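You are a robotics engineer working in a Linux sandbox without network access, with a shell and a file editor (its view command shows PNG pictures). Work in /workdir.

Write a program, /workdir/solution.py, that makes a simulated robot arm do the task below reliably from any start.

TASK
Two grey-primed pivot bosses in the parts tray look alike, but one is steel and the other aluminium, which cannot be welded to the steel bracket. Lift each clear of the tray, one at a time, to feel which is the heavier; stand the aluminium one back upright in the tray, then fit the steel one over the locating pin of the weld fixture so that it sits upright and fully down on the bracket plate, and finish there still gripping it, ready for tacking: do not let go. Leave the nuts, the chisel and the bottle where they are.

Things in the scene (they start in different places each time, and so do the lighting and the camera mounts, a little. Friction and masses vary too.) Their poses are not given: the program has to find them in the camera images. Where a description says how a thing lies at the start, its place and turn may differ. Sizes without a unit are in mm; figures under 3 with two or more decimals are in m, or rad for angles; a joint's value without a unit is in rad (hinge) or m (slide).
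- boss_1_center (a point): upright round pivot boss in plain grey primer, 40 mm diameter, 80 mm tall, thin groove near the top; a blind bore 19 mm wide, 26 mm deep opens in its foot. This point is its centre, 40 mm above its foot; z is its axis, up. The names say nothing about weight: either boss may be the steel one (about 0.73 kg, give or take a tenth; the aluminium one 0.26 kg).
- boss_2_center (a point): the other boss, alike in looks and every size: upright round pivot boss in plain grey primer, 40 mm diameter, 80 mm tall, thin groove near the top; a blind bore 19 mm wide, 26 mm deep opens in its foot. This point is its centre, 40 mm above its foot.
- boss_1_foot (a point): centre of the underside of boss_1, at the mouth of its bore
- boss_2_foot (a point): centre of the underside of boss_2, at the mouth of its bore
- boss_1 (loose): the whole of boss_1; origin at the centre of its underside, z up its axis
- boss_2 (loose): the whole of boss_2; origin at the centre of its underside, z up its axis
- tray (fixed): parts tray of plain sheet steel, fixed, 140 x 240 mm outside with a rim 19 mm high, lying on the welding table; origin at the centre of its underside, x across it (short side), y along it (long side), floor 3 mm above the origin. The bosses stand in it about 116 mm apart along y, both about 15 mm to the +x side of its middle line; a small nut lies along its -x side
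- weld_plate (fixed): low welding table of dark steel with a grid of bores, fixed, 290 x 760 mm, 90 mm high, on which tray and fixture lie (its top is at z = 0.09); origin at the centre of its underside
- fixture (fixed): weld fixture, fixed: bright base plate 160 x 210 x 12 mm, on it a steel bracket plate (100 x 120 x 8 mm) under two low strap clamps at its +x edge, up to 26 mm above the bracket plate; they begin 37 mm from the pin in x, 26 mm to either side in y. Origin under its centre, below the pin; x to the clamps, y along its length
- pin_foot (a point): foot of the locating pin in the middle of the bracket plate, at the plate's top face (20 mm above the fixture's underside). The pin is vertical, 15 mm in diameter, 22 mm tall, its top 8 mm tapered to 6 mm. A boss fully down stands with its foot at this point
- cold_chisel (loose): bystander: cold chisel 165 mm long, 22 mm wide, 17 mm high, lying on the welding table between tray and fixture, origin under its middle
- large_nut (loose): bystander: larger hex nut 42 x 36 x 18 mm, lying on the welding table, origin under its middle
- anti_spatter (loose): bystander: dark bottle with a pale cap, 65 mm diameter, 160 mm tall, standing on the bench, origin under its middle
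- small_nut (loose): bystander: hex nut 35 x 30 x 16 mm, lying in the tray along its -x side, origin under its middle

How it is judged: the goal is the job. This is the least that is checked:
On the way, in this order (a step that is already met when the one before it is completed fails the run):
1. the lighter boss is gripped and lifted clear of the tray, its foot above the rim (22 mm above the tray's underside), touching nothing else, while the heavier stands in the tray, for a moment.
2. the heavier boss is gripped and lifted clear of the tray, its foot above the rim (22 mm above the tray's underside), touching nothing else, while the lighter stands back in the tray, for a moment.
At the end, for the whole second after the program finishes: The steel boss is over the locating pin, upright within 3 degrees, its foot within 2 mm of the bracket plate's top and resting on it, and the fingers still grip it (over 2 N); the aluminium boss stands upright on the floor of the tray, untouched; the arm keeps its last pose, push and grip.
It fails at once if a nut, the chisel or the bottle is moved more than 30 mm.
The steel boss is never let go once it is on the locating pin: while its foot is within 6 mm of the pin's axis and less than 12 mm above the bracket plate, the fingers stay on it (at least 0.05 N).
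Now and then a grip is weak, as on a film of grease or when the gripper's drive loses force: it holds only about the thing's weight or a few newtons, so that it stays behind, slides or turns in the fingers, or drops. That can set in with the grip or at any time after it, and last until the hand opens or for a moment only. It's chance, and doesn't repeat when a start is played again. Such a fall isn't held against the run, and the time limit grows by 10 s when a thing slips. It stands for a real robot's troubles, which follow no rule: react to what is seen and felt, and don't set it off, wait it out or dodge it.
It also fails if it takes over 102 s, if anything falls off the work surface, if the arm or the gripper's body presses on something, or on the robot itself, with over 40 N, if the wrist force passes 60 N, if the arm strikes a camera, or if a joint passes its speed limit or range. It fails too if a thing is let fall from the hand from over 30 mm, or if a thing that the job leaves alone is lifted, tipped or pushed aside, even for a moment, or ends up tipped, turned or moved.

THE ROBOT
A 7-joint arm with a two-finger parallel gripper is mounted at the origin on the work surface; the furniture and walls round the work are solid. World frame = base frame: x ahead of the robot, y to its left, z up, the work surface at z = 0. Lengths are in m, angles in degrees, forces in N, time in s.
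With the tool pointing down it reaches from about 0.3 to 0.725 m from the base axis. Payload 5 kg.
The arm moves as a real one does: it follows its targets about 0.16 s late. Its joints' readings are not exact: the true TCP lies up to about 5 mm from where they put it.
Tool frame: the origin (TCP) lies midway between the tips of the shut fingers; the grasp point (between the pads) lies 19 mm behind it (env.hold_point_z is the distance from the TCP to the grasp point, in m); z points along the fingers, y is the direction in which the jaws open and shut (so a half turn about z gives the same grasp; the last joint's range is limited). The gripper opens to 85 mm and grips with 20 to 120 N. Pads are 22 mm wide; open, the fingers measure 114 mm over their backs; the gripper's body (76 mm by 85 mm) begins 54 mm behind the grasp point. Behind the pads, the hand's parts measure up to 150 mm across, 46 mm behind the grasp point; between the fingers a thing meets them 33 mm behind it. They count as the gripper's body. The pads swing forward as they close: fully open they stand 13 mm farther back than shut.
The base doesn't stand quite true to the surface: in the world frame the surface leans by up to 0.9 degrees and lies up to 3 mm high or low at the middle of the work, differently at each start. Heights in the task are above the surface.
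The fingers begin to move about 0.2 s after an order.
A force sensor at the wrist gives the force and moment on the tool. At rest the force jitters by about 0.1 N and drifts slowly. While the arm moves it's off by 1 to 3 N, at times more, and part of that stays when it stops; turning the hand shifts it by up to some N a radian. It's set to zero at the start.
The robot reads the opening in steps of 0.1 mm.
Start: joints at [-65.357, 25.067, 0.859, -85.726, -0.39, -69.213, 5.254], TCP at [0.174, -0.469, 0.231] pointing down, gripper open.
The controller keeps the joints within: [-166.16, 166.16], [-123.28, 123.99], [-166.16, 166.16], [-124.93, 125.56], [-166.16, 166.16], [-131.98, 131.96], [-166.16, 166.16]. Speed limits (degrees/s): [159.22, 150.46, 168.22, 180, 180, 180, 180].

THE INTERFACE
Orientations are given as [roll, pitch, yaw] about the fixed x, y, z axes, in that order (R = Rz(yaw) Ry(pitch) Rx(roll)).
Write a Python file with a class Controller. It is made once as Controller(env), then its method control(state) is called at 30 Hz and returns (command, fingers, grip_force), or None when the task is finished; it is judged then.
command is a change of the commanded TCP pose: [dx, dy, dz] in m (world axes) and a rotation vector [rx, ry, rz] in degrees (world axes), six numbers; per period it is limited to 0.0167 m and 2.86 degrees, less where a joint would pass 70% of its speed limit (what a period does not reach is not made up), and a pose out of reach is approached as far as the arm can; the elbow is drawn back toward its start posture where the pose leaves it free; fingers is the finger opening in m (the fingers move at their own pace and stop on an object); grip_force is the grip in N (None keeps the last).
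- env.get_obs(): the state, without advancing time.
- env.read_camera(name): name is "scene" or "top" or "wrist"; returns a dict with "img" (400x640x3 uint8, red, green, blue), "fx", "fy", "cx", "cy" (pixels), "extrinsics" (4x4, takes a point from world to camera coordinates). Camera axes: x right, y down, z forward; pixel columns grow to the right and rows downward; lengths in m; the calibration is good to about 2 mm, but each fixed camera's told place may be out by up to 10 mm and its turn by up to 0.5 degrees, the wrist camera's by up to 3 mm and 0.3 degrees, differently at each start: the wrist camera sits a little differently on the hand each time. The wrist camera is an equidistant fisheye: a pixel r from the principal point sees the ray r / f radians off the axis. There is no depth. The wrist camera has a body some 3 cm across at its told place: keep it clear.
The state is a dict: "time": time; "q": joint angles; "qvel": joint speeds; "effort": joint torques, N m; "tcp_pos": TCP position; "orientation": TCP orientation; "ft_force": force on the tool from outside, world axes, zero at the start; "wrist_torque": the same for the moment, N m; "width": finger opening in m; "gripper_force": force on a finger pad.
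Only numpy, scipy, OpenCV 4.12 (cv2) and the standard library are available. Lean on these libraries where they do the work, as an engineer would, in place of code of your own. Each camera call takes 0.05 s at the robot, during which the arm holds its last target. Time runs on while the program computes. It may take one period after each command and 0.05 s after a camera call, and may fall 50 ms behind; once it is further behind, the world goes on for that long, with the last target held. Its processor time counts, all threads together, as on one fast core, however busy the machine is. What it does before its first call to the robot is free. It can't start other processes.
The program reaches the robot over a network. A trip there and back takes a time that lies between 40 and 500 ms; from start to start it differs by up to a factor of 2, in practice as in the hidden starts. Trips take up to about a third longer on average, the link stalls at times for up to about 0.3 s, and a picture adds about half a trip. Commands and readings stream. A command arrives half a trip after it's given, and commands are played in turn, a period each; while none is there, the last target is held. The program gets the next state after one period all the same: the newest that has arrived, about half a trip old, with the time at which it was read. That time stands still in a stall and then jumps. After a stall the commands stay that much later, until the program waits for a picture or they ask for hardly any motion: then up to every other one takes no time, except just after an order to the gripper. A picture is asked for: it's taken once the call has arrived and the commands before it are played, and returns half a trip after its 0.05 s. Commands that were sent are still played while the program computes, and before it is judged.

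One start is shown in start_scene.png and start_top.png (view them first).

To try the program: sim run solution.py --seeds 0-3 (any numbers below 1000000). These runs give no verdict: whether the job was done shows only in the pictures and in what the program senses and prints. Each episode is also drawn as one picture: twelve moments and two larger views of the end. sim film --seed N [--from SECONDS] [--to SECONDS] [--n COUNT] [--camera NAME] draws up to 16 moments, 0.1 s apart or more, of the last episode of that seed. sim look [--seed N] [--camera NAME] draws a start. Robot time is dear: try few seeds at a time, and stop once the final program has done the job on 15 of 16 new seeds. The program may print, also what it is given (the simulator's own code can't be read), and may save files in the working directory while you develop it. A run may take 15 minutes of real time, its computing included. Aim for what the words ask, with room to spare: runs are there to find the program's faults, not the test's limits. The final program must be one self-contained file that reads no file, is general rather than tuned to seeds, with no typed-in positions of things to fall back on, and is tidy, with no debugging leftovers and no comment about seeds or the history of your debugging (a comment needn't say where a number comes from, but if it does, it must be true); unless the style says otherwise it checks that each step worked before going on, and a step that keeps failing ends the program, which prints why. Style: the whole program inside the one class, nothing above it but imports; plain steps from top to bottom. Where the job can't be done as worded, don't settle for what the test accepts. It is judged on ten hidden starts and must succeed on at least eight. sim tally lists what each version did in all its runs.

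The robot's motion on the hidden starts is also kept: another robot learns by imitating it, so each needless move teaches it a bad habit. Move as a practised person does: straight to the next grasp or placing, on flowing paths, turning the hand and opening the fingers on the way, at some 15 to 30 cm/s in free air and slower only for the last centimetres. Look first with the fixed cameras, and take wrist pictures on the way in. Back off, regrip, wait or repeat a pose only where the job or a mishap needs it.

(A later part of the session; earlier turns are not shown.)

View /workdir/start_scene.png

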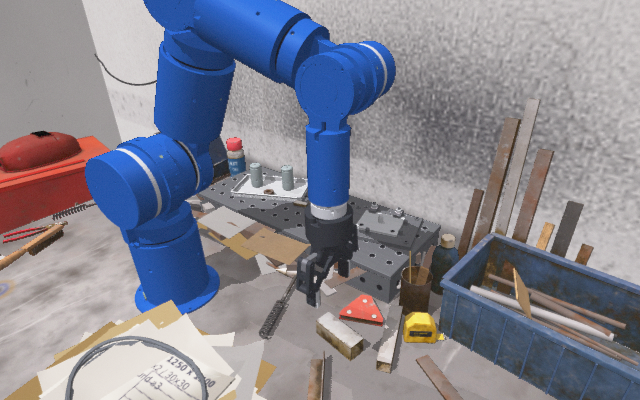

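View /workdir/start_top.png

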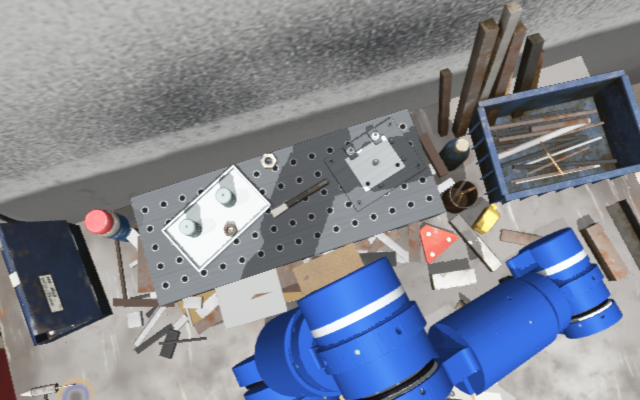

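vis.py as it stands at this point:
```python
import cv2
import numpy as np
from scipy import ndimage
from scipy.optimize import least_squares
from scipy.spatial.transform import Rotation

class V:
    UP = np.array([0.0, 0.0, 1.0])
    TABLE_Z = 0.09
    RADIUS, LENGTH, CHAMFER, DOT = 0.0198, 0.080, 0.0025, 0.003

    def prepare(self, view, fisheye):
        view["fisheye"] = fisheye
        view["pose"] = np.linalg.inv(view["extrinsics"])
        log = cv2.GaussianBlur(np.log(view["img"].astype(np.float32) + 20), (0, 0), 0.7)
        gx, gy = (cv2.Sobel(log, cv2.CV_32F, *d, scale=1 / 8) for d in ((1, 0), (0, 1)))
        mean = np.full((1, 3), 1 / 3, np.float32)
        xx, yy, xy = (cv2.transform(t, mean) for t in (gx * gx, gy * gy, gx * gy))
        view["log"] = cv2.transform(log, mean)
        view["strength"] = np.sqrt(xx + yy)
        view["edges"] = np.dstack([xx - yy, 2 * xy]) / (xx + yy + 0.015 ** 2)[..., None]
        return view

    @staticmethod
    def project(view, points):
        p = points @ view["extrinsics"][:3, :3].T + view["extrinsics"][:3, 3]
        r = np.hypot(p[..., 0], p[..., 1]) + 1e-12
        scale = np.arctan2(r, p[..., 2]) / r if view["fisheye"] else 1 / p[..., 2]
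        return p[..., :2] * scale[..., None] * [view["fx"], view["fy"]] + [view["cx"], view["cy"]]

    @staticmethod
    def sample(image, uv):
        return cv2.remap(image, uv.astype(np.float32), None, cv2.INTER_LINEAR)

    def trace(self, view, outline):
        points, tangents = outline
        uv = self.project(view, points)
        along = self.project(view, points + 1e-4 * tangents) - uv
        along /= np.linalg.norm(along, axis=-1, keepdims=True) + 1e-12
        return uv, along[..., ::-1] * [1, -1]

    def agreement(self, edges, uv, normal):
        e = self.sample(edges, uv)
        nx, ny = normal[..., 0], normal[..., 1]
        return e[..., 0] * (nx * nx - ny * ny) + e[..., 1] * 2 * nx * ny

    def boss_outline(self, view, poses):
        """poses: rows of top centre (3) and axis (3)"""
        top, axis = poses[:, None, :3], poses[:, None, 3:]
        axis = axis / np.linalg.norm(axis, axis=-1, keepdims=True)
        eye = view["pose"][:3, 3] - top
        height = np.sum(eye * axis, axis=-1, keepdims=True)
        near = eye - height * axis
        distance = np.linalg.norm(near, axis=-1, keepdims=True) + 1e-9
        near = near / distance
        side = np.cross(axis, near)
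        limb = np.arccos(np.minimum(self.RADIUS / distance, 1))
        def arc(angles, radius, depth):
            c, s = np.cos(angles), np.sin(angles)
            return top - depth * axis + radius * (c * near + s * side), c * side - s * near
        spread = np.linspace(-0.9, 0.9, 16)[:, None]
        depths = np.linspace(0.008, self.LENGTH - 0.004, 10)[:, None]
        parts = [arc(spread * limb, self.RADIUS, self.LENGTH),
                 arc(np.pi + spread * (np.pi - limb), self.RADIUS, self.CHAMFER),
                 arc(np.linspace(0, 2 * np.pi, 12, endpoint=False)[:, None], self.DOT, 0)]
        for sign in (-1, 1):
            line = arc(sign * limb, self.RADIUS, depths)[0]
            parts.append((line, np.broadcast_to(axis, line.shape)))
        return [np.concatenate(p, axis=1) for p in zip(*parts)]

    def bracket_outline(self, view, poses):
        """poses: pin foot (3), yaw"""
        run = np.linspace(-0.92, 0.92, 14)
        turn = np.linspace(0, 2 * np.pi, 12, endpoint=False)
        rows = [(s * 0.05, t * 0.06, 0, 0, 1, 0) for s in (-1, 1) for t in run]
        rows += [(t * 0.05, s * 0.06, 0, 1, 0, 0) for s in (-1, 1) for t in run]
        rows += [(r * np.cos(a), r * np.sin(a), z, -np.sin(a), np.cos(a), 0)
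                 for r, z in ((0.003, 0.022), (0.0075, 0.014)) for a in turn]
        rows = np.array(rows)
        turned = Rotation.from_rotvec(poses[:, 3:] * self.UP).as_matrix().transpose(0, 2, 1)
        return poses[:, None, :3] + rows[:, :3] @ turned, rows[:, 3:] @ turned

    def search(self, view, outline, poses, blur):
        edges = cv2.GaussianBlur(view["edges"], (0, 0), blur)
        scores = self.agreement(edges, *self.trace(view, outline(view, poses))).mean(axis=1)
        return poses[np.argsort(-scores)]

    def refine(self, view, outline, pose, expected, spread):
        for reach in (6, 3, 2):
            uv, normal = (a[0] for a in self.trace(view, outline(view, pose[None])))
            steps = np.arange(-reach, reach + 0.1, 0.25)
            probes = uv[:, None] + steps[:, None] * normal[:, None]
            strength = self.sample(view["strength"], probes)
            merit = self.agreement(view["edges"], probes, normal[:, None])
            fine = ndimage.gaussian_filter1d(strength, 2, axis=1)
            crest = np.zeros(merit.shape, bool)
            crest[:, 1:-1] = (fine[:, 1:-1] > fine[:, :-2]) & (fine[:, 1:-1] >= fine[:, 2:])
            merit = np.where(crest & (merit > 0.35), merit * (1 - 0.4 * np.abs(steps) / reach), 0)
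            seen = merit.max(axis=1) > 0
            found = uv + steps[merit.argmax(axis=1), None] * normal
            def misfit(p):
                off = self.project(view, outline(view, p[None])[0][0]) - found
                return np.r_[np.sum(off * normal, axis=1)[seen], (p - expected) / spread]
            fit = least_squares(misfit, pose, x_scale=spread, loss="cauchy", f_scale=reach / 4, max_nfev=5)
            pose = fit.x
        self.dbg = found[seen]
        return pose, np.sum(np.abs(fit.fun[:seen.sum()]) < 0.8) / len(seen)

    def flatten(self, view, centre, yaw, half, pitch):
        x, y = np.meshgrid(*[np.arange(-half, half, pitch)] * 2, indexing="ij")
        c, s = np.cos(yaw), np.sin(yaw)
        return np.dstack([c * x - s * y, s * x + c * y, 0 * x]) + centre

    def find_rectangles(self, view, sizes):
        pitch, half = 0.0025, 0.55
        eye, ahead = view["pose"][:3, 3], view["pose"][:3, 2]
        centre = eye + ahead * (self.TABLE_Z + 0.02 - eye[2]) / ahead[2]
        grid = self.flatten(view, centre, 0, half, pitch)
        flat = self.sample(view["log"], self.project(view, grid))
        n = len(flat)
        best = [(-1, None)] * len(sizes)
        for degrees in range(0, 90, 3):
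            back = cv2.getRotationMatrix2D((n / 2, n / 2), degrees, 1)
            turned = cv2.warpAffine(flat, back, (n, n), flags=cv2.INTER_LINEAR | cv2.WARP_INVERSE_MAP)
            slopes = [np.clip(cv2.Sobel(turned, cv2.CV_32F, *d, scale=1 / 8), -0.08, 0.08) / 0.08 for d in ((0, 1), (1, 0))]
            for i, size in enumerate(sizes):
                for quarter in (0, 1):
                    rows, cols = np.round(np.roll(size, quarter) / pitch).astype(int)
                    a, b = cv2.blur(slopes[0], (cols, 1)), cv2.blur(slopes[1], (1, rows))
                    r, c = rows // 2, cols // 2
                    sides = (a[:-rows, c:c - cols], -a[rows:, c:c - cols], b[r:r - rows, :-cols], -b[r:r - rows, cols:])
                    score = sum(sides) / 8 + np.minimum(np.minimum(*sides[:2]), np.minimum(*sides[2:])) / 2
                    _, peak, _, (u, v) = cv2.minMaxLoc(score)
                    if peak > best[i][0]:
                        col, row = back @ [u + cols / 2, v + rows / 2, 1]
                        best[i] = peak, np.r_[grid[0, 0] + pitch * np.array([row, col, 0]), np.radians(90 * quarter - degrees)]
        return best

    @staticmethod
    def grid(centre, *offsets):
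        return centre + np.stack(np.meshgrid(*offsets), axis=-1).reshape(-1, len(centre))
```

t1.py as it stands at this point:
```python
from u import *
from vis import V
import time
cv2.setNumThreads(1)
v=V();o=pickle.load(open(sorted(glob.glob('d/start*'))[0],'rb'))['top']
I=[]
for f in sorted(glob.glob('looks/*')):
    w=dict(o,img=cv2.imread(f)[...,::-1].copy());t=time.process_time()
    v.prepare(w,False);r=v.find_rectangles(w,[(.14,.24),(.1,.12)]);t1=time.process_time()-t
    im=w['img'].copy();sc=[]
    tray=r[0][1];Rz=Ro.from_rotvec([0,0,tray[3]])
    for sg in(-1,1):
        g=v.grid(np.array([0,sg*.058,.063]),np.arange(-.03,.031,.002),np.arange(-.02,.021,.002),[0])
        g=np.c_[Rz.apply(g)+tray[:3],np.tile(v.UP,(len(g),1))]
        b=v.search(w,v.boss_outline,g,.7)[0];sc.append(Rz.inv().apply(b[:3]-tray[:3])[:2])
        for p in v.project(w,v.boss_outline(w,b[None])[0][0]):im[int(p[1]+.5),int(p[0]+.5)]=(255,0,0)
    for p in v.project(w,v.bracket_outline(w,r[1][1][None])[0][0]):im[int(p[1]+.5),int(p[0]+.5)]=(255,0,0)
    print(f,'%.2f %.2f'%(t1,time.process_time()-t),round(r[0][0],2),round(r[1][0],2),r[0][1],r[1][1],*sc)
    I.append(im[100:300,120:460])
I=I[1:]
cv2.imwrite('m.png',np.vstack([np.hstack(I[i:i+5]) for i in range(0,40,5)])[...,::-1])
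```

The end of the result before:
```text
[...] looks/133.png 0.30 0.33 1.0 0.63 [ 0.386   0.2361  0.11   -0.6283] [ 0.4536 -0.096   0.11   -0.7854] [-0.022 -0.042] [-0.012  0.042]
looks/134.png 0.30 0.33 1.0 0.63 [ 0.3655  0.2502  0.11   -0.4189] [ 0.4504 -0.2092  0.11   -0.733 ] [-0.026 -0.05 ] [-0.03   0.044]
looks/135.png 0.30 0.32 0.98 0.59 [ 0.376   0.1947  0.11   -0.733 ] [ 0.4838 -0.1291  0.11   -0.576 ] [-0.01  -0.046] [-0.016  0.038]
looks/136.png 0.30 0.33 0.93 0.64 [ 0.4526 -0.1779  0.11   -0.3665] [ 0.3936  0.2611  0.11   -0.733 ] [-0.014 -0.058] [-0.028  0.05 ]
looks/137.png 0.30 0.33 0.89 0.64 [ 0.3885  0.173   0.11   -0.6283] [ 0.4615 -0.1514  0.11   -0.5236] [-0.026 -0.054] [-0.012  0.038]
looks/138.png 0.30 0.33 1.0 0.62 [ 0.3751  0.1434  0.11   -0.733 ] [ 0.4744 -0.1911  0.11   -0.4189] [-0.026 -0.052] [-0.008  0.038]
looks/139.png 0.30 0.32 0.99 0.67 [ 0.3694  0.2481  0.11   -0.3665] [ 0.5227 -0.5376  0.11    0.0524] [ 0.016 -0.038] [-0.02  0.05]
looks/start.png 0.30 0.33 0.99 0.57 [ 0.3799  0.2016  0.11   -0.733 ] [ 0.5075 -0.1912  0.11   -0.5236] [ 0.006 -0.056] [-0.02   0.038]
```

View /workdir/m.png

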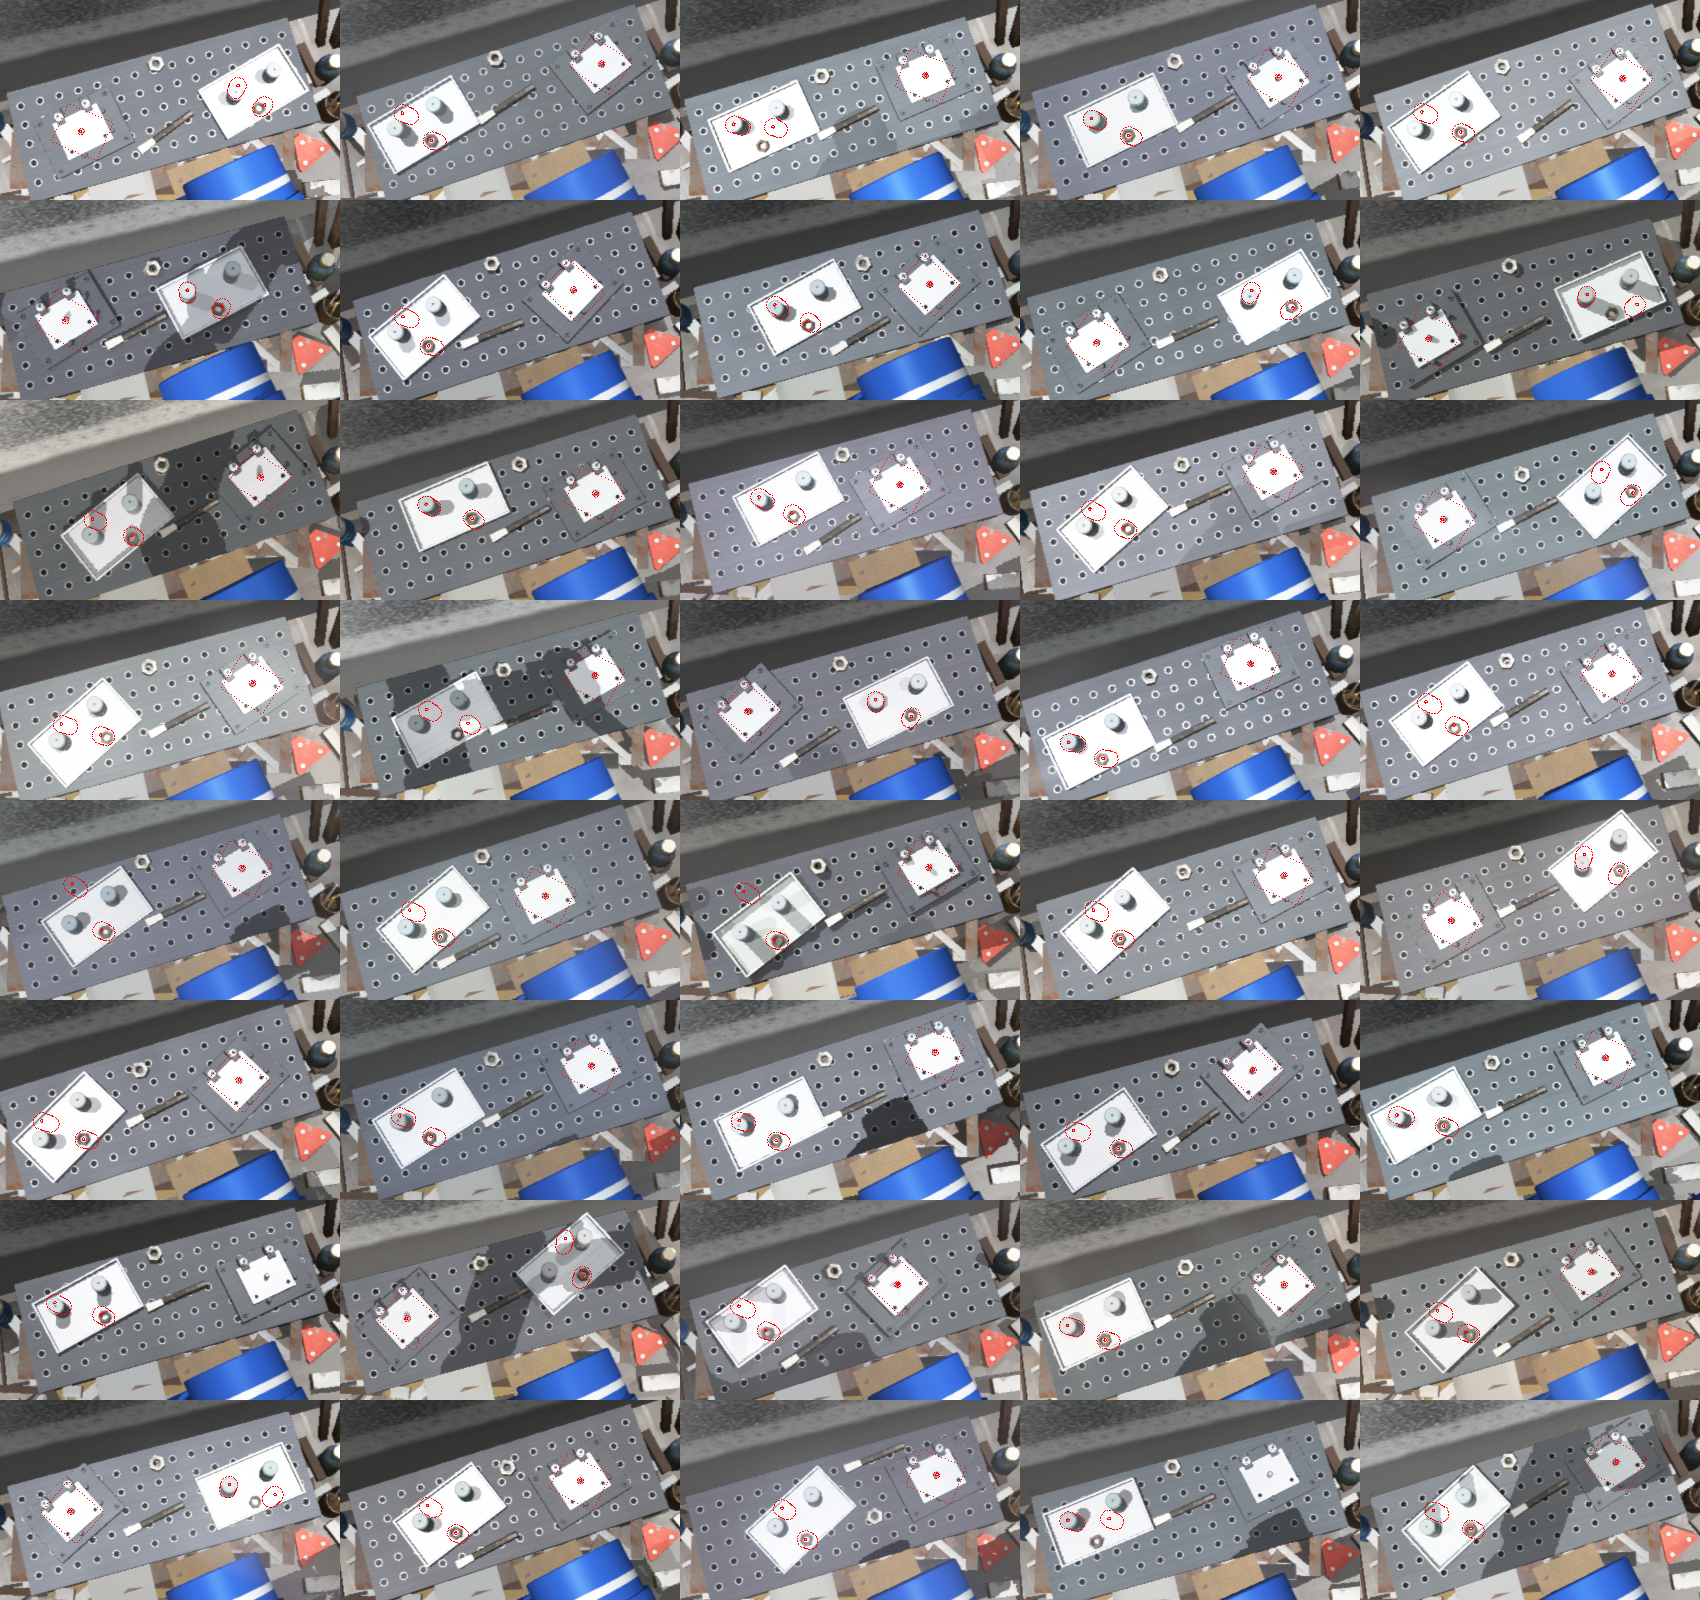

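```bash
cd /workdir; python3 - <<'E'
s=open('vis.py').read()
a=s.index("    def flatten");b=s.index("    @staticmethod\n    def grid")
s=s[:a]+'''    def find_rectangles(self, view, sizes):
        pitch, n = 0.003, 360
        eye, ahead = view["pose"][:3, 3], view["pose"][:3, 2]
        centre = eye + ahead * (self.TABLE_Z + 0.02 - eye[2]) / ahead[2]
        span = (np.arange(n) - n / 2) * pitch
        plane = centre + np.dstack([*np.meshgrid(span, span, indexing="ij"), np.zeros((n, n))])
        flat = self.sample(view["log"], self.project(view, plane))
        best = [(-1, None)] * len(sizes)
        for degrees in range(0, 90, 3):
            back = cv2.getRotationMatrix2D((n / 2, n / 2), degrees, 1)
            turned = cv2.warpAffine(flat, back, (n, n), flags=cv2.INTER_LINEAR | cv2.WARP_INVERSE_MAP)
            down, right = (np.clip(cv2.Sobel(turned, cv2.CV_32F, *d), -0.7, 0.7) / 0.7 for d in ((0, 1), (1, 0)))
            rough = np.maximum(np.abs(down), np.abs(right))
            for i, size in enumerate(sizes):
                for quarter in (0, 1):
                    r, c = np.round(np.roll(size, quarter) / pitch / 2).astype(int)
                    a, b = cv2.blur(down, (2 * c + 1, 1))[:, c:-c], cv2.blur(right, (1, 2 * r + 1))[r:-r]
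                    sides = a[:-2 * r], -a[2 * r:], b[:, :-2 * c], -b[:, 2 * c:]
                    score = sum(sides) / 4 - cv2.blur(rough, (2 * c - 7, 2 * r - 7))[r:-r, c:-c]
                    _, peak, _, (u, v) = cv2.minMaxLoc(score)
                    if peak > best[i][0]:
                        col, row = back @ [u + c, v + r, 1]
                        best[i] = peak, np.r_[plane[0, 0] + [pitch * row, pitch * col, 0], np.radians(degrees + 90 * quarter)]
        return best

'''+s[b:]
open('vis.py','w').write(s)
s=open('t1.py').read()
s=s.replace("    I.append(im[1","    g=w['img'].copy();c=v.project(w,r[1][1][:3]);cv2.circle(g,(int(c[0]),int(c[1])),20,(60,60,60),-1);c=v.project(w,tray[:3]);cv2.circle(g,(int(c[0]),int(c[1])),52,(60,60,60),-1);print('      rival',[round(q[0],2) for q in v.find_rectangles(v.prepare(dict(o,img=g),False),[(.14,.24),(.1,.12)])])\n    I.append(im[1")
open('t1.py','w').write(s)
E
python3 t1.py | paste - -
```

View /workdir/m.png

```text
looks/100.png 0.20 0.23 0.48 0.62 [0.3488 0.2549 0.11   0.4712] [0.1853 0.1272 0.11   0.2618] [ 0.014 -0.058] [0.018 0.054]	      rival [0.4, 0.62]
looks/101.png 0.27 0.30 0.75 0.69 [ 0.4401 -0.1863  0.11    0.5236] [0.3461 0.2334 0.11   0.4189] [ 0.012 -0.054] [0.012 0.052]	      rival [0.41, 0.63]
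looks/102.png 0.23 0.25 0.61 0.63 [0.3664 0.2354 0.11   0.5236] [ 0.5046 -0.2062  0.11    0.6283] [ 0.014 -0.052] [0.01  0.052]	      rival [0.36, 0.61]
looks/103.png 0.25 0.28 0.73 0.67 [0.3623 0.234  0.11   0.4189] [ 0.4767 -0.1654  0.11    0.3665] [ 0.012 -0.054] [0.02  0.052]	      rival [0.34, 0.58]
looks/104.png 0.25 0.28 0.57 0.68 [0.3779 0.1917 0.11   0.4189] [ 0.4688 -0.196   0.11    0.576 ] [ 0.018 -0.06 ] [0.016 0.054]	      rival [0.37, 0.61]
looks/105.png 0.24 0.26 0.58 0.65 [0.3703 0.2339 0.11   0.6283] [ 0.4662 -0.2044  0.11    0.6283] [ 0.01  -0.062] [0.014 0.054]	      rival [0.37, 0.57]
looks/106.png 0.25 0.28 0.68 0.65 [ 0.4373 -0.0839  0.11    0.4712] [0.3747 0.2748 0.11   0.5236] [ 0.018 -0.062] [0.022 0.058]	      rival [0.41, 0.49]
looks/107.png 0.20 0.23 0.71 0.66 [0.3599 0.2306 0.11   0.6807] [ 0.4394 -0.1356  0.11    0.7854] [ 0.014 -0.052] [0.02  0.056]	      rival [0.31, 0.56]
looks/108.png 0.25 0.27 0.55 0.65 [0.4061 0.1359 0.11   0.4712] [ 0.4539 -0.1758  0.11    0.733 ] [ 0.014 -0.054] [0.016 0.056]	      rival [0.38, 0.47]
looks/109.png 0.23 0.26 0.7 0.7 [ 0.4252 -0.1845  0.11    0.5236] [0.3202 0.2476 0.11   0.576 ] [ 0.012 -0.058] [0.022 0.06 ]	      rival [0.38, 0.62]
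looks/110.png 0.26 0.29 0.55 0.55 [ 0.4299 -0.1759  0.11    0.4189] [0.3283 0.2653 0.11   0.5236] [ 0.012 -0.054] [0.016 0.06 ]	      rival [0.3, 0.48]
looks/111.png 0.25 0.28 0.56 0.63 [0.3557 0.1499 0.11   0.6807] [0.1707 0.0844 0.11   0.3142] [ 0.016 -0.062] [0.018 0.056]	      rival [0.28, 0.61]
looks/112.png 0.25 0.28 0.64 0.63 [0.4086 0.1594 0.11   0.4189] [ 0.4308 -0.1882  0.11    0.5236] [ 0.018 -0.05 ] [0.02  0.052]	      rival [0.33, 0.59]
looks/113.png 0.25 0.28 0.76 0.64 [0.4273 0.1736 0.11   0.4712] [ 0.4538 -0.1021  0.11    0.5236] [ 0.012 -0.058] [0.016 0.056]	      rival [0.43, 0.51]
looks/114.png 0.25 0.27 0.63 0.68 [0.3787 0.2126 0.11   0.733 ] [ 0.485  -0.1842  0.11    0.4712] [ 0.016 -0.054] [0.018 0.054]	      rival [0.4, 0.46]
looks/115.png 0.26 0.29 0.66 0.65 [ 0.4517 -0.1778  0.11    0.733 ] [0.3761 0.2306 0.11   0.5236] [ 0.008 -0.06 ] [0.014 0.05 ]	      rival [0.3, 0.49]
looks/116.png 0.25 0.28 0.58 0.68 [0.3412 0.2273 0.11   0.733 ] [ 0.454  -0.1842  0.11    0.576 ] [ 0.024 -0.066] [0.022 0.054]	      rival [0.33, 0.59]
looks/117.png 0.26 0.28 0.63 0.65 [0.3749 0.1773 0.11   0.4712] [0.197  0.0997 0.11   0.2094] [ 0.02  -0.052] [0.014 0.06 ]	      rival [0.41, 0.58]
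looks/118.png 0.23 0.26 0.72 0.66 [ 0.4132 -0.0962  0.11    0.4712] [0.1848 0.1177 0.11   0.2618] [ 0.014 -0.058] [0.02 0.05]	      rival [0.41, 0.63]
looks/119.png 0.28 0.31 0.71 0.65 [0.3234 0.2453 0.11   0.4712] [ 0.5045 -0.1296  0.11    0.4189] [ 0.016 -0.058] [0.02 0.05]	      rival [0.27, 0.55]
looks/120.png 0.24 0.27 0.69 0.69 [0.393  0.2281 0.11   0.6283] [ 0.4807 -0.1812  0.11    0.576 ] [ 0.012 -0.056] [0.014 0.052]	      rival [0.39, 0.56]
looks/121.png 0.26 0.29 0.61 0.62 [0.3841 0.1995 0.11   0.6283] [0.1861 0.1242 0.11   0.3142] [ 0.014 -0.054] [0.012 0.058]	      rival [0.38, 0.6]
looks/122.png 0.25 0.28 0.54 0.65 [0.3773 0.2138 0.11   0.6807] [ 0.4278 -0.0652  0.11    0.4712] [ 0.012 -0.062] [0.01  0.054]	      rival [0.37, 0.61]
looks/123.png 0.26 0.29 0.44 0.63 [0.0763 0.4221 0.11   1.5184] [0.2037 0.1166 0.11   0.2618] [-0.018 -0.054] [0.006 0.042]	      rival [0.43, 0.55]
looks/124.png 0.24 0.27 0.74 0.66 [0.3762 0.2064 0.11   0.733 ] [ 0.4745 -0.2097  0.11    0.4712] [ 0.014 -0.052] [0.018 0.052]	      rival [0.27, 0.63]
looks/125.png 0.24 0.27 0.68 0.65 [ 0.5173 -0.1593  0.11    0.6807] [0.3706 0.2121 0.11   0.4712] [ 0.008 -0.056] [0.016 0.054]	      rival [0.42, 0.55]
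looks/126.png 0.25 0.27 0.54 0.68 [0.3525 0.2654 0.11   0.7854] [ 0.464  -0.1466  0.11    0.733 ] [ 0.022 -0.066] [0.02  0.058]	      rival [0.4, 0.61]
looks/127.png 0.25 0.27 0.71 0.66 [0.3798 0.2219 0.11   0.576 ] [ 0.4997 -0.18    0.11    0.4712] [ 0.016 -0.058] [0.02  0.056]	      rival [0.38, 0.64]
looks/128.png 0.25 0.27 0.54 0.67 [0.3652 0.2161 0.11   0.4712] [ 0.5313 -0.1899  0.11    0.4189] [ 0.01  -0.058] [0.018 0.058]	      rival [0.37, 0.65]
looks/129.png 0.25 0.27 0.45 0.65 [0.3253 0.2509 0.11   0.576 ] [ 0.49   -0.1352  0.11    0.733 ] [ 0.016 -0.072] [0.018 0.056]	      rival [0.36, 0.61]
looks/130.png 0.25 0.28 0.62 0.66 [0.3892 0.2797 0.11   0.5236] [ 0.5198 -0.1665  0.11    0.4712] [ 0.01 -0.06] [0.014 0.052]	      rival [0.39, 0.65]
looks/131.png 0.25 0.28 0.59 0.61 [0.4121 0.2232 0.11   0.4712] [0.2076 0.1021 0.11   0.2618] [ 0.02  -0.052] [0.02  0.062]	      rival [0.41, 0.6]
looks/132.png 0.25 0.28 0.54 0.65 [ 0.5094 -0.1298  0.11    0.733 ] [0.2031 0.1286 0.11   0.2094] [ 0.018 -0.056] [0.016 0.06 ]	      rival [0.44, 0.65]
looks/133.png 0.25 0.28 0.69 0.63 [0.3859 0.2379 0.11   0.6283] [ 0.4522 -0.0974  0.11    0.7854] [ 0.016 -0.06 ] [0.016 0.058]	      rival [0.39, 0.58]
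looks/134.png 0.24 0.27 0.72 0.68 [0.3644 0.2514 0.11   0.4189] [ 0.4501 -0.2098  0.11    0.6807] [ 0.016 -0.062] [0.012 0.052]	      rival [0.35, 0.67]
looks/135.png 0.24 0.27 0.54 0.54 [0.3778 0.1957 0.11   0.733 ] [0.2075 0.1081 0.11   0.2094] [ 0.018 -0.06 ] [0.012 0.056]	      rival [0.42, 0.53]
looks/136.png 0.24 0.27 0.71 0.64 [ 0.4526 -0.1779  0.11    0.3665] [0.3961 0.2606 0.11   0.733 ] [ 0.012 -0.048] [0.012 0.056]	      rival [0.45, 0.57]
looks/137.png 0.25 0.28 0.62 0.69 [0.3885 0.173  0.11   0.6283] [ 0.4622 -0.1527  0.11    0.5236] [ 0.014 -0.064] [0.012 0.058]	      rival [0.36, 0.55]
looks/138.png 0.26 0.29 0.77 0.65 [0.3771 0.1426 0.11   0.733 ] [0.1769 0.1125 0.11   0.2618] [ 0.014 -0.058] [0.016 0.054]	      rival [0.29, 0.65]
looks/139.png 0.25 0.28 0.66 0.64 [0.3699 0.2467 0.11   0.3665] [ 0.4769 -0.1748  0.11    0.4712] [ 0.022 -0.06 ] [0.018 0.052]	      rival [0.33, 0.63]
looks/start.png 0.27 0.30 0.69 0.62 [0.3803 0.2019 0.11   0.733 ] [0.1865 0.0995 0.11   0.2618] [ 0.014 -0.05 ] [0.018 0.06 ]	      rival [0.36, 0.56]
```

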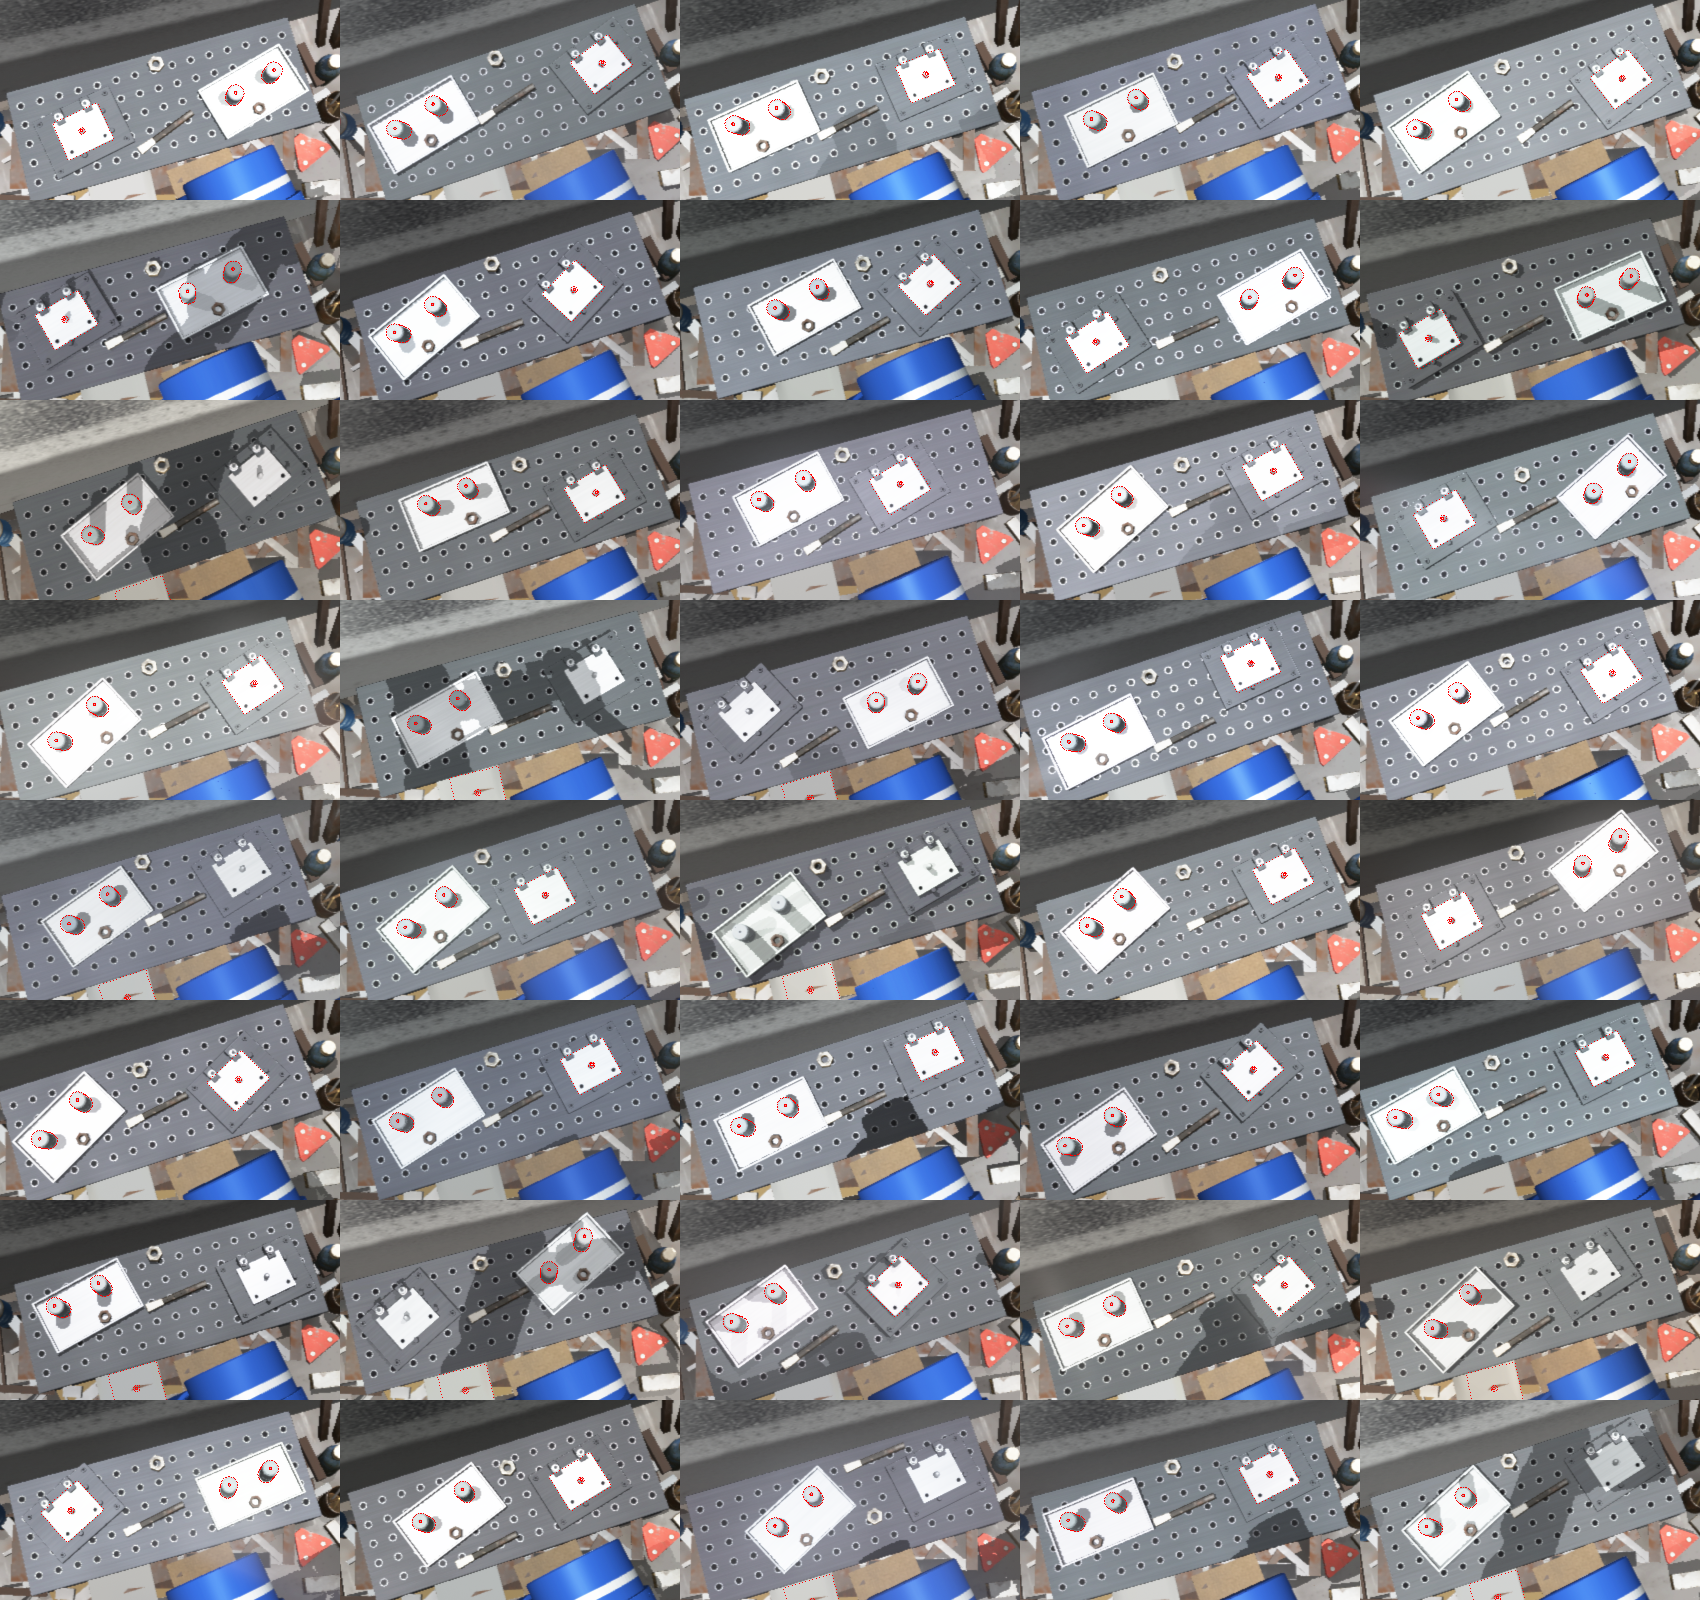

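```bash
cd /workdir; python3 - <<'E'
s=open('vis.py').read()
s=s.replace("""                    score = sum(sides) / 4 - cv2.blur(rough, (2 * c - 7, 2 * r - 7))[r:-r, c:-c]
                    _, peak, _, (u, v) = cv2.minMaxLoc(score)
""","""                    score = 0.7 * sum(sides) / 4 + 0.3 * np.min(sides, axis=0)
                    score -= cv2.blur(rough, (2 * c + 19, 2 * r + 19))[r:-r, c:-c]
                    _, peak, _, (u, v) = cv2.minMaxLoc(score, within[r:-r, c:-c])
""").replace("""            turned = cv2.warpAffine(flat, back, (n, n), flags=cv2.INTER_LINEAR | cv2.WARP_INVERSE_MAP)
""","""            turned, within = (cv2.warpAffine(a, back, (n, n), flags=cv2.INTER_LINEAR | cv2.WARP_INVERSE_MAP) for a in (flat, reachable))
""").replace("""        best = [(-1""","""        reachable = cv2.inRange(np.hypot(plane[..., 0], plane[..., 1]), 0.3, 0.725)
        best = [(-1""").replace("-0.7, 0.7) / 0.7","-1, 1)")
open('vis.py','w').write(s)
E
python3 t1.py | paste - -
```

```text
looks/100.png 0.30 0.33 0.25 0.33 [0.3488 0.2549 0.11   0.4712] [ 0.5048 -0.1381  0.11    0.733 ] [ 0.014 -0.058] [0.018 0.054]	      rival [0.18, 0.2]
looks/101.png 0.30 0.33 0.52 0.4 [ 0.4401 -0.1863  0.11    0.5236] [0.3461 0.2334 0.11   0.4189] [ 0.012 -0.054] [0.012 0.052]	      rival [0.2, 0.23]
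looks/102.png 0.34 0.37 0.54 0.36 [0.3664 0.2354 0.11   0.5236] [ 0.5028 -0.2038  0.11    0.6283] [ 0.014 -0.052] [0.01  0.052]	      rival [0.16, 0.19]
looks/103.png 0.34 0.38 0.6 0.39 [0.3623 0.234  0.11   0.4189] [ 0.4767 -0.1654  0.11    0.3665] [ 0.012 -0.054] [0.02  0.052]	      rival [0.16, 0.23]
looks/104.png 0.34 0.37 0.35 0.45 [0.3775 0.192  0.11   0.4712] [ 0.4688 -0.196   0.11    0.576 ] [ 0.016 -0.06 ] [0.02  0.052]	      rival [0.18, 0.21]
looks/105.png 0.32 0.35 0.33 0.39 [0.3717 0.2345 0.11   0.576 ] [ 0.4662 -0.2044  0.11    0.6283] [ 0.012 -0.06 ] [0.01  0.056]	      rival [0.17, 0.19]
looks/106.png 0.31 0.34 0.56 0.35 [ 0.44   -0.0825  0.11    0.4712] [0.3747 0.2748 0.11   0.5236] [ 0.016 -0.062] [0.02  0.058]	      rival [0.15, 0.25]
looks/107.png 0.33 0.36 0.61 0.38 [0.3599 0.2306 0.11   0.6807] [ 0.4418 -0.1323  0.11    0.8378] [ 0.014 -0.052] [0.02  0.056]	      rival [0.16, 0.21]
looks/108.png 0.35 0.37 0.41 0.41 [0.4061 0.1359 0.11   0.4712] [ 0.4539 -0.1758  0.11    0.733 ] [ 0.014 -0.054] [0.016 0.056]	      rival [0.16, 0.21]
looks/109.png 0.33 0.36 0.49 0.42 [ 0.426  -0.1873  0.11    0.4712] [0.3202 0.2476 0.11   0.576 ] [ 0.016 -0.054] [0.02  0.064]	      rival [0.15, 0.19]
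looks/110.png 0.34 0.37 0.53 0.25 [ 0.4287 -0.1732  0.11    0.4189] [0.3283 0.2653 0.11   0.5236] [ 0.012 -0.056] [0.016 0.058]	      rival [0.12, 0.17]
looks/111.png 0.43 0.47 0.39 0.33 [0.3557 0.1499 0.11   0.6807] [ 0.4711 -0.2009  0.11    0.6283] [ 0.016 -0.062] [0.018 0.056]	      rival [0.11, 0.21]
looks/112.png 0.32 0.35 0.58 0.36 [0.4074 0.1622 0.11   0.4189] [ 0.4308 -0.1882  0.11    0.5236] [ 0.018 -0.054] [0.018 0.048]	      rival [0.13, 0.18]
looks/113.png 0.36 0.39 0.64 0.38 [0.4273 0.1736 0.11   0.4712] [ 0.4538 -0.1021  0.11    0.5236] [ 0.012 -0.058] [0.016 0.056]	      rival [0.21, 0.22]
looks/114.png 0.34 0.37 0.38 0.39 [0.3787 0.2126 0.11   0.733 ] [ 0.485  -0.1842  0.11    0.4712] [ 0.016 -0.054] [0.018 0.054]	      rival [0.21, 0.21]
looks/115.png 0.33 0.36 0.48 0.38 [ 0.4532 -0.1803  0.11    0.6807] [0.3761 0.2306 0.11   0.5236] [ 0.012 -0.056] [0.012 0.054]	      rival [0.11, 0.18]
looks/116.png 0.34 0.37 0.25 0.4 [0.3412 0.2273 0.11   0.733 ] [ 0.4524 -0.1817  0.11    0.576 ] [ 0.024 -0.066] [0.022 0.054]	      rival [0.11, 0.22]
looks/117.png 0.34 0.37 0.5 0.34 [0.3749 0.1773 0.11   0.4712] [ 0.4765 -0.1895  0.11    0.5236] [ 0.02  -0.052] [0.014 0.06 ]	      rival [0.18, 0.24]
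looks/118.png 0.30 0.33 0.62 0.38 [ 0.4132 -0.0962  0.11    0.4712] [0.3943 0.267  0.11   0.733 ] [ 0.014 -0.058] [0.02 0.05]	      rival [0.2, 0.23]
looks/119.png 0.34 0.38 0.55 0.35 [0.3234 0.2453 0.11   0.4712] [ 0.5045 -0.1296  0.11    0.4189] [ 0.016 -0.058] [0.02 0.05]	      rival [0.13, 0.23]
looks/120.png 0.30 0.32 0.45 0.43 [0.393  0.2281 0.11   0.6283] [ 0.4787 -0.1813  0.11    0.5236] [ 0.012 -0.056] [0.014 0.052]	      rival [0.18, 0.21]
looks/121.png 0.28 0.30 0.48 0.37 [0.3841 0.1995 0.11   0.6283] [ 0.492  -0.1563  0.11    0.5236] [ 0.014 -0.054] [0.012 0.058]	      rival [0.18, 0.23]
looks/122.png 0.31 0.34 0.36 0.41 [0.3773 0.2138 0.11   0.6807] [ 0.4278 -0.0652  0.11    0.4712] [ 0.012 -0.062] [0.01  0.054]	      rival [0.17, 0.21]
looks/123.png 0.33 0.36 0.3 0.29 [0.3641 0.222  0.11   0.6283] [ 0.4958 -0.1749  0.11    0.5236] [ 0.014 -0.054] [0.012 0.056]	      rival [0.25, 0.22]
looks/124.png 0.34 0.37 0.66 0.39 [0.3762 0.2064 0.11   0.733 ] [ 0.4745 -0.2097  0.11    0.4712] [ 0.014 -0.052] [0.018 0.052]	      rival [0.11, 0.17]
looks/125.png 0.34 0.37 0.45 0.39 [ 0.5173 -0.1593  0.11    0.6807] [0.3706 0.2121 0.11   0.4712] [ 0.008 -0.056] [0.016 0.054]	      rival [0.2, 0.21]
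looks/126.png 0.31 0.34 0.28 0.42 [0.3525 0.2654 0.11   0.7854] [ 0.464  -0.1466  0.11    0.733 ] [ 0.022 -0.066] [0.02  0.058]	      rival [0.19, 0.18]
looks/127.png 0.25 0.27 0.59 0.4 [0.3798 0.2219 0.11   0.576 ] [ 0.4997 -0.18    0.11    0.4712] [ 0.016 -0.058] [0.02  0.056]	      rival [0.17, 0.19]
looks/128.png 0.36 0.38 0.37 0.39 [0.3652 0.2161 0.11   0.4712] [ 0.5313 -0.1899  0.11    0.4189] [ 0.01  -0.058] [0.018 0.058]	      rival [0.17, 0.22]
looks/129.png 0.31 0.34 0.3 0.4 [0.3253 0.2509 0.11   0.576 ] [ 0.4923 -0.1332  0.11    0.733 ] [ 0.016 -0.072] [0.018 0.056]	      rival [0.1, 0.21]
looks/130.png 0.22 0.24 0.43 0.4 [0.3892 0.2797 0.11   0.5236] [ 0.5198 -0.1665  0.11    0.4712] [ 0.01 -0.06] [0.014 0.052]	      rival [0.17, 0.24]
looks/131.png 0.26 0.28 0.45 0.32 [0.4121 0.2232 0.11   0.4712] [ 0.4738 -0.2155  0.11    0.4189] [ 0.02  -0.052] [0.02  0.062]	      rival [0.19, 0.2]
looks/132.png 0.32 0.35 0.49 0.37 [ 0.5094 -0.1298  0.11    0.733 ] [0.3776 0.2722 0.11   0.733 ] [ 0.018 -0.056] [0.016 0.06 ]	      rival [0.24, 0.23]
looks/133.png 0.32 0.34 0.53 0.38 [0.3859 0.2379 0.11   0.6283] [ 0.4522 -0.0974  0.11    0.7854] [ 0.016 -0.06 ] [0.016 0.058]	      rival [0.18, 0.22]
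looks/134.png 0.31 0.34 0.64 0.44 [0.3644 0.2514 0.11   0.4189] [ 0.4501 -0.2098  0.11    0.6807] [ 0.016 -0.062] [0.012 0.052]	      rival [0.19, 0.2]
looks/135.png 0.31 0.34 0.41 0.26 [0.3778 0.1957 0.11   0.733 ] [ 0.4855 -0.128   0.11    0.576 ] [ 0.018 -0.06 ] [0.012 0.056]	      rival [0.2, 0.23]
looks/136.png 0.33 0.35 0.53 0.35 [ 0.4527 -0.1756  0.11    0.4189] [0.3961 0.2606 0.11   0.733 ] [ 0.01  -0.052] [0.014 0.052]	      rival [0.24, 0.23]
looks/137.png 0.36 0.38 0.44 0.41 [0.3885 0.173  0.11   0.6283] [ 0.4622 -0.1527  0.11    0.5236] [ 0.014 -0.064] [0.012 0.058]	      rival [0.16, 0.19]
looks/138.png 0.33 0.36 0.58 0.42 [0.3771 0.1426 0.11   0.733 ] [ 0.4762 -0.1914  0.11    0.4189] [ 0.014 -0.058] [0.016 0.054]	      rival [0.1, 0.19]
looks/139.png 0.33 0.35 0.57 0.39 [0.3699 0.2467 0.11   0.3665] [ 0.4769 -0.1748  0.11    0.4712] [ 0.022 -0.06 ] [0.018 0.052]	      rival [0.17, 0.19]
looks/start.png 0.35 0.38 0.56 0.24 [0.3803 0.2019 0.11   0.733 ] [ 0.5072 -0.189   0.11    0.576 ] [ 0.014 -0.05 ] [0.018 0.06 ]	      rival [0.17, 0.23]
```

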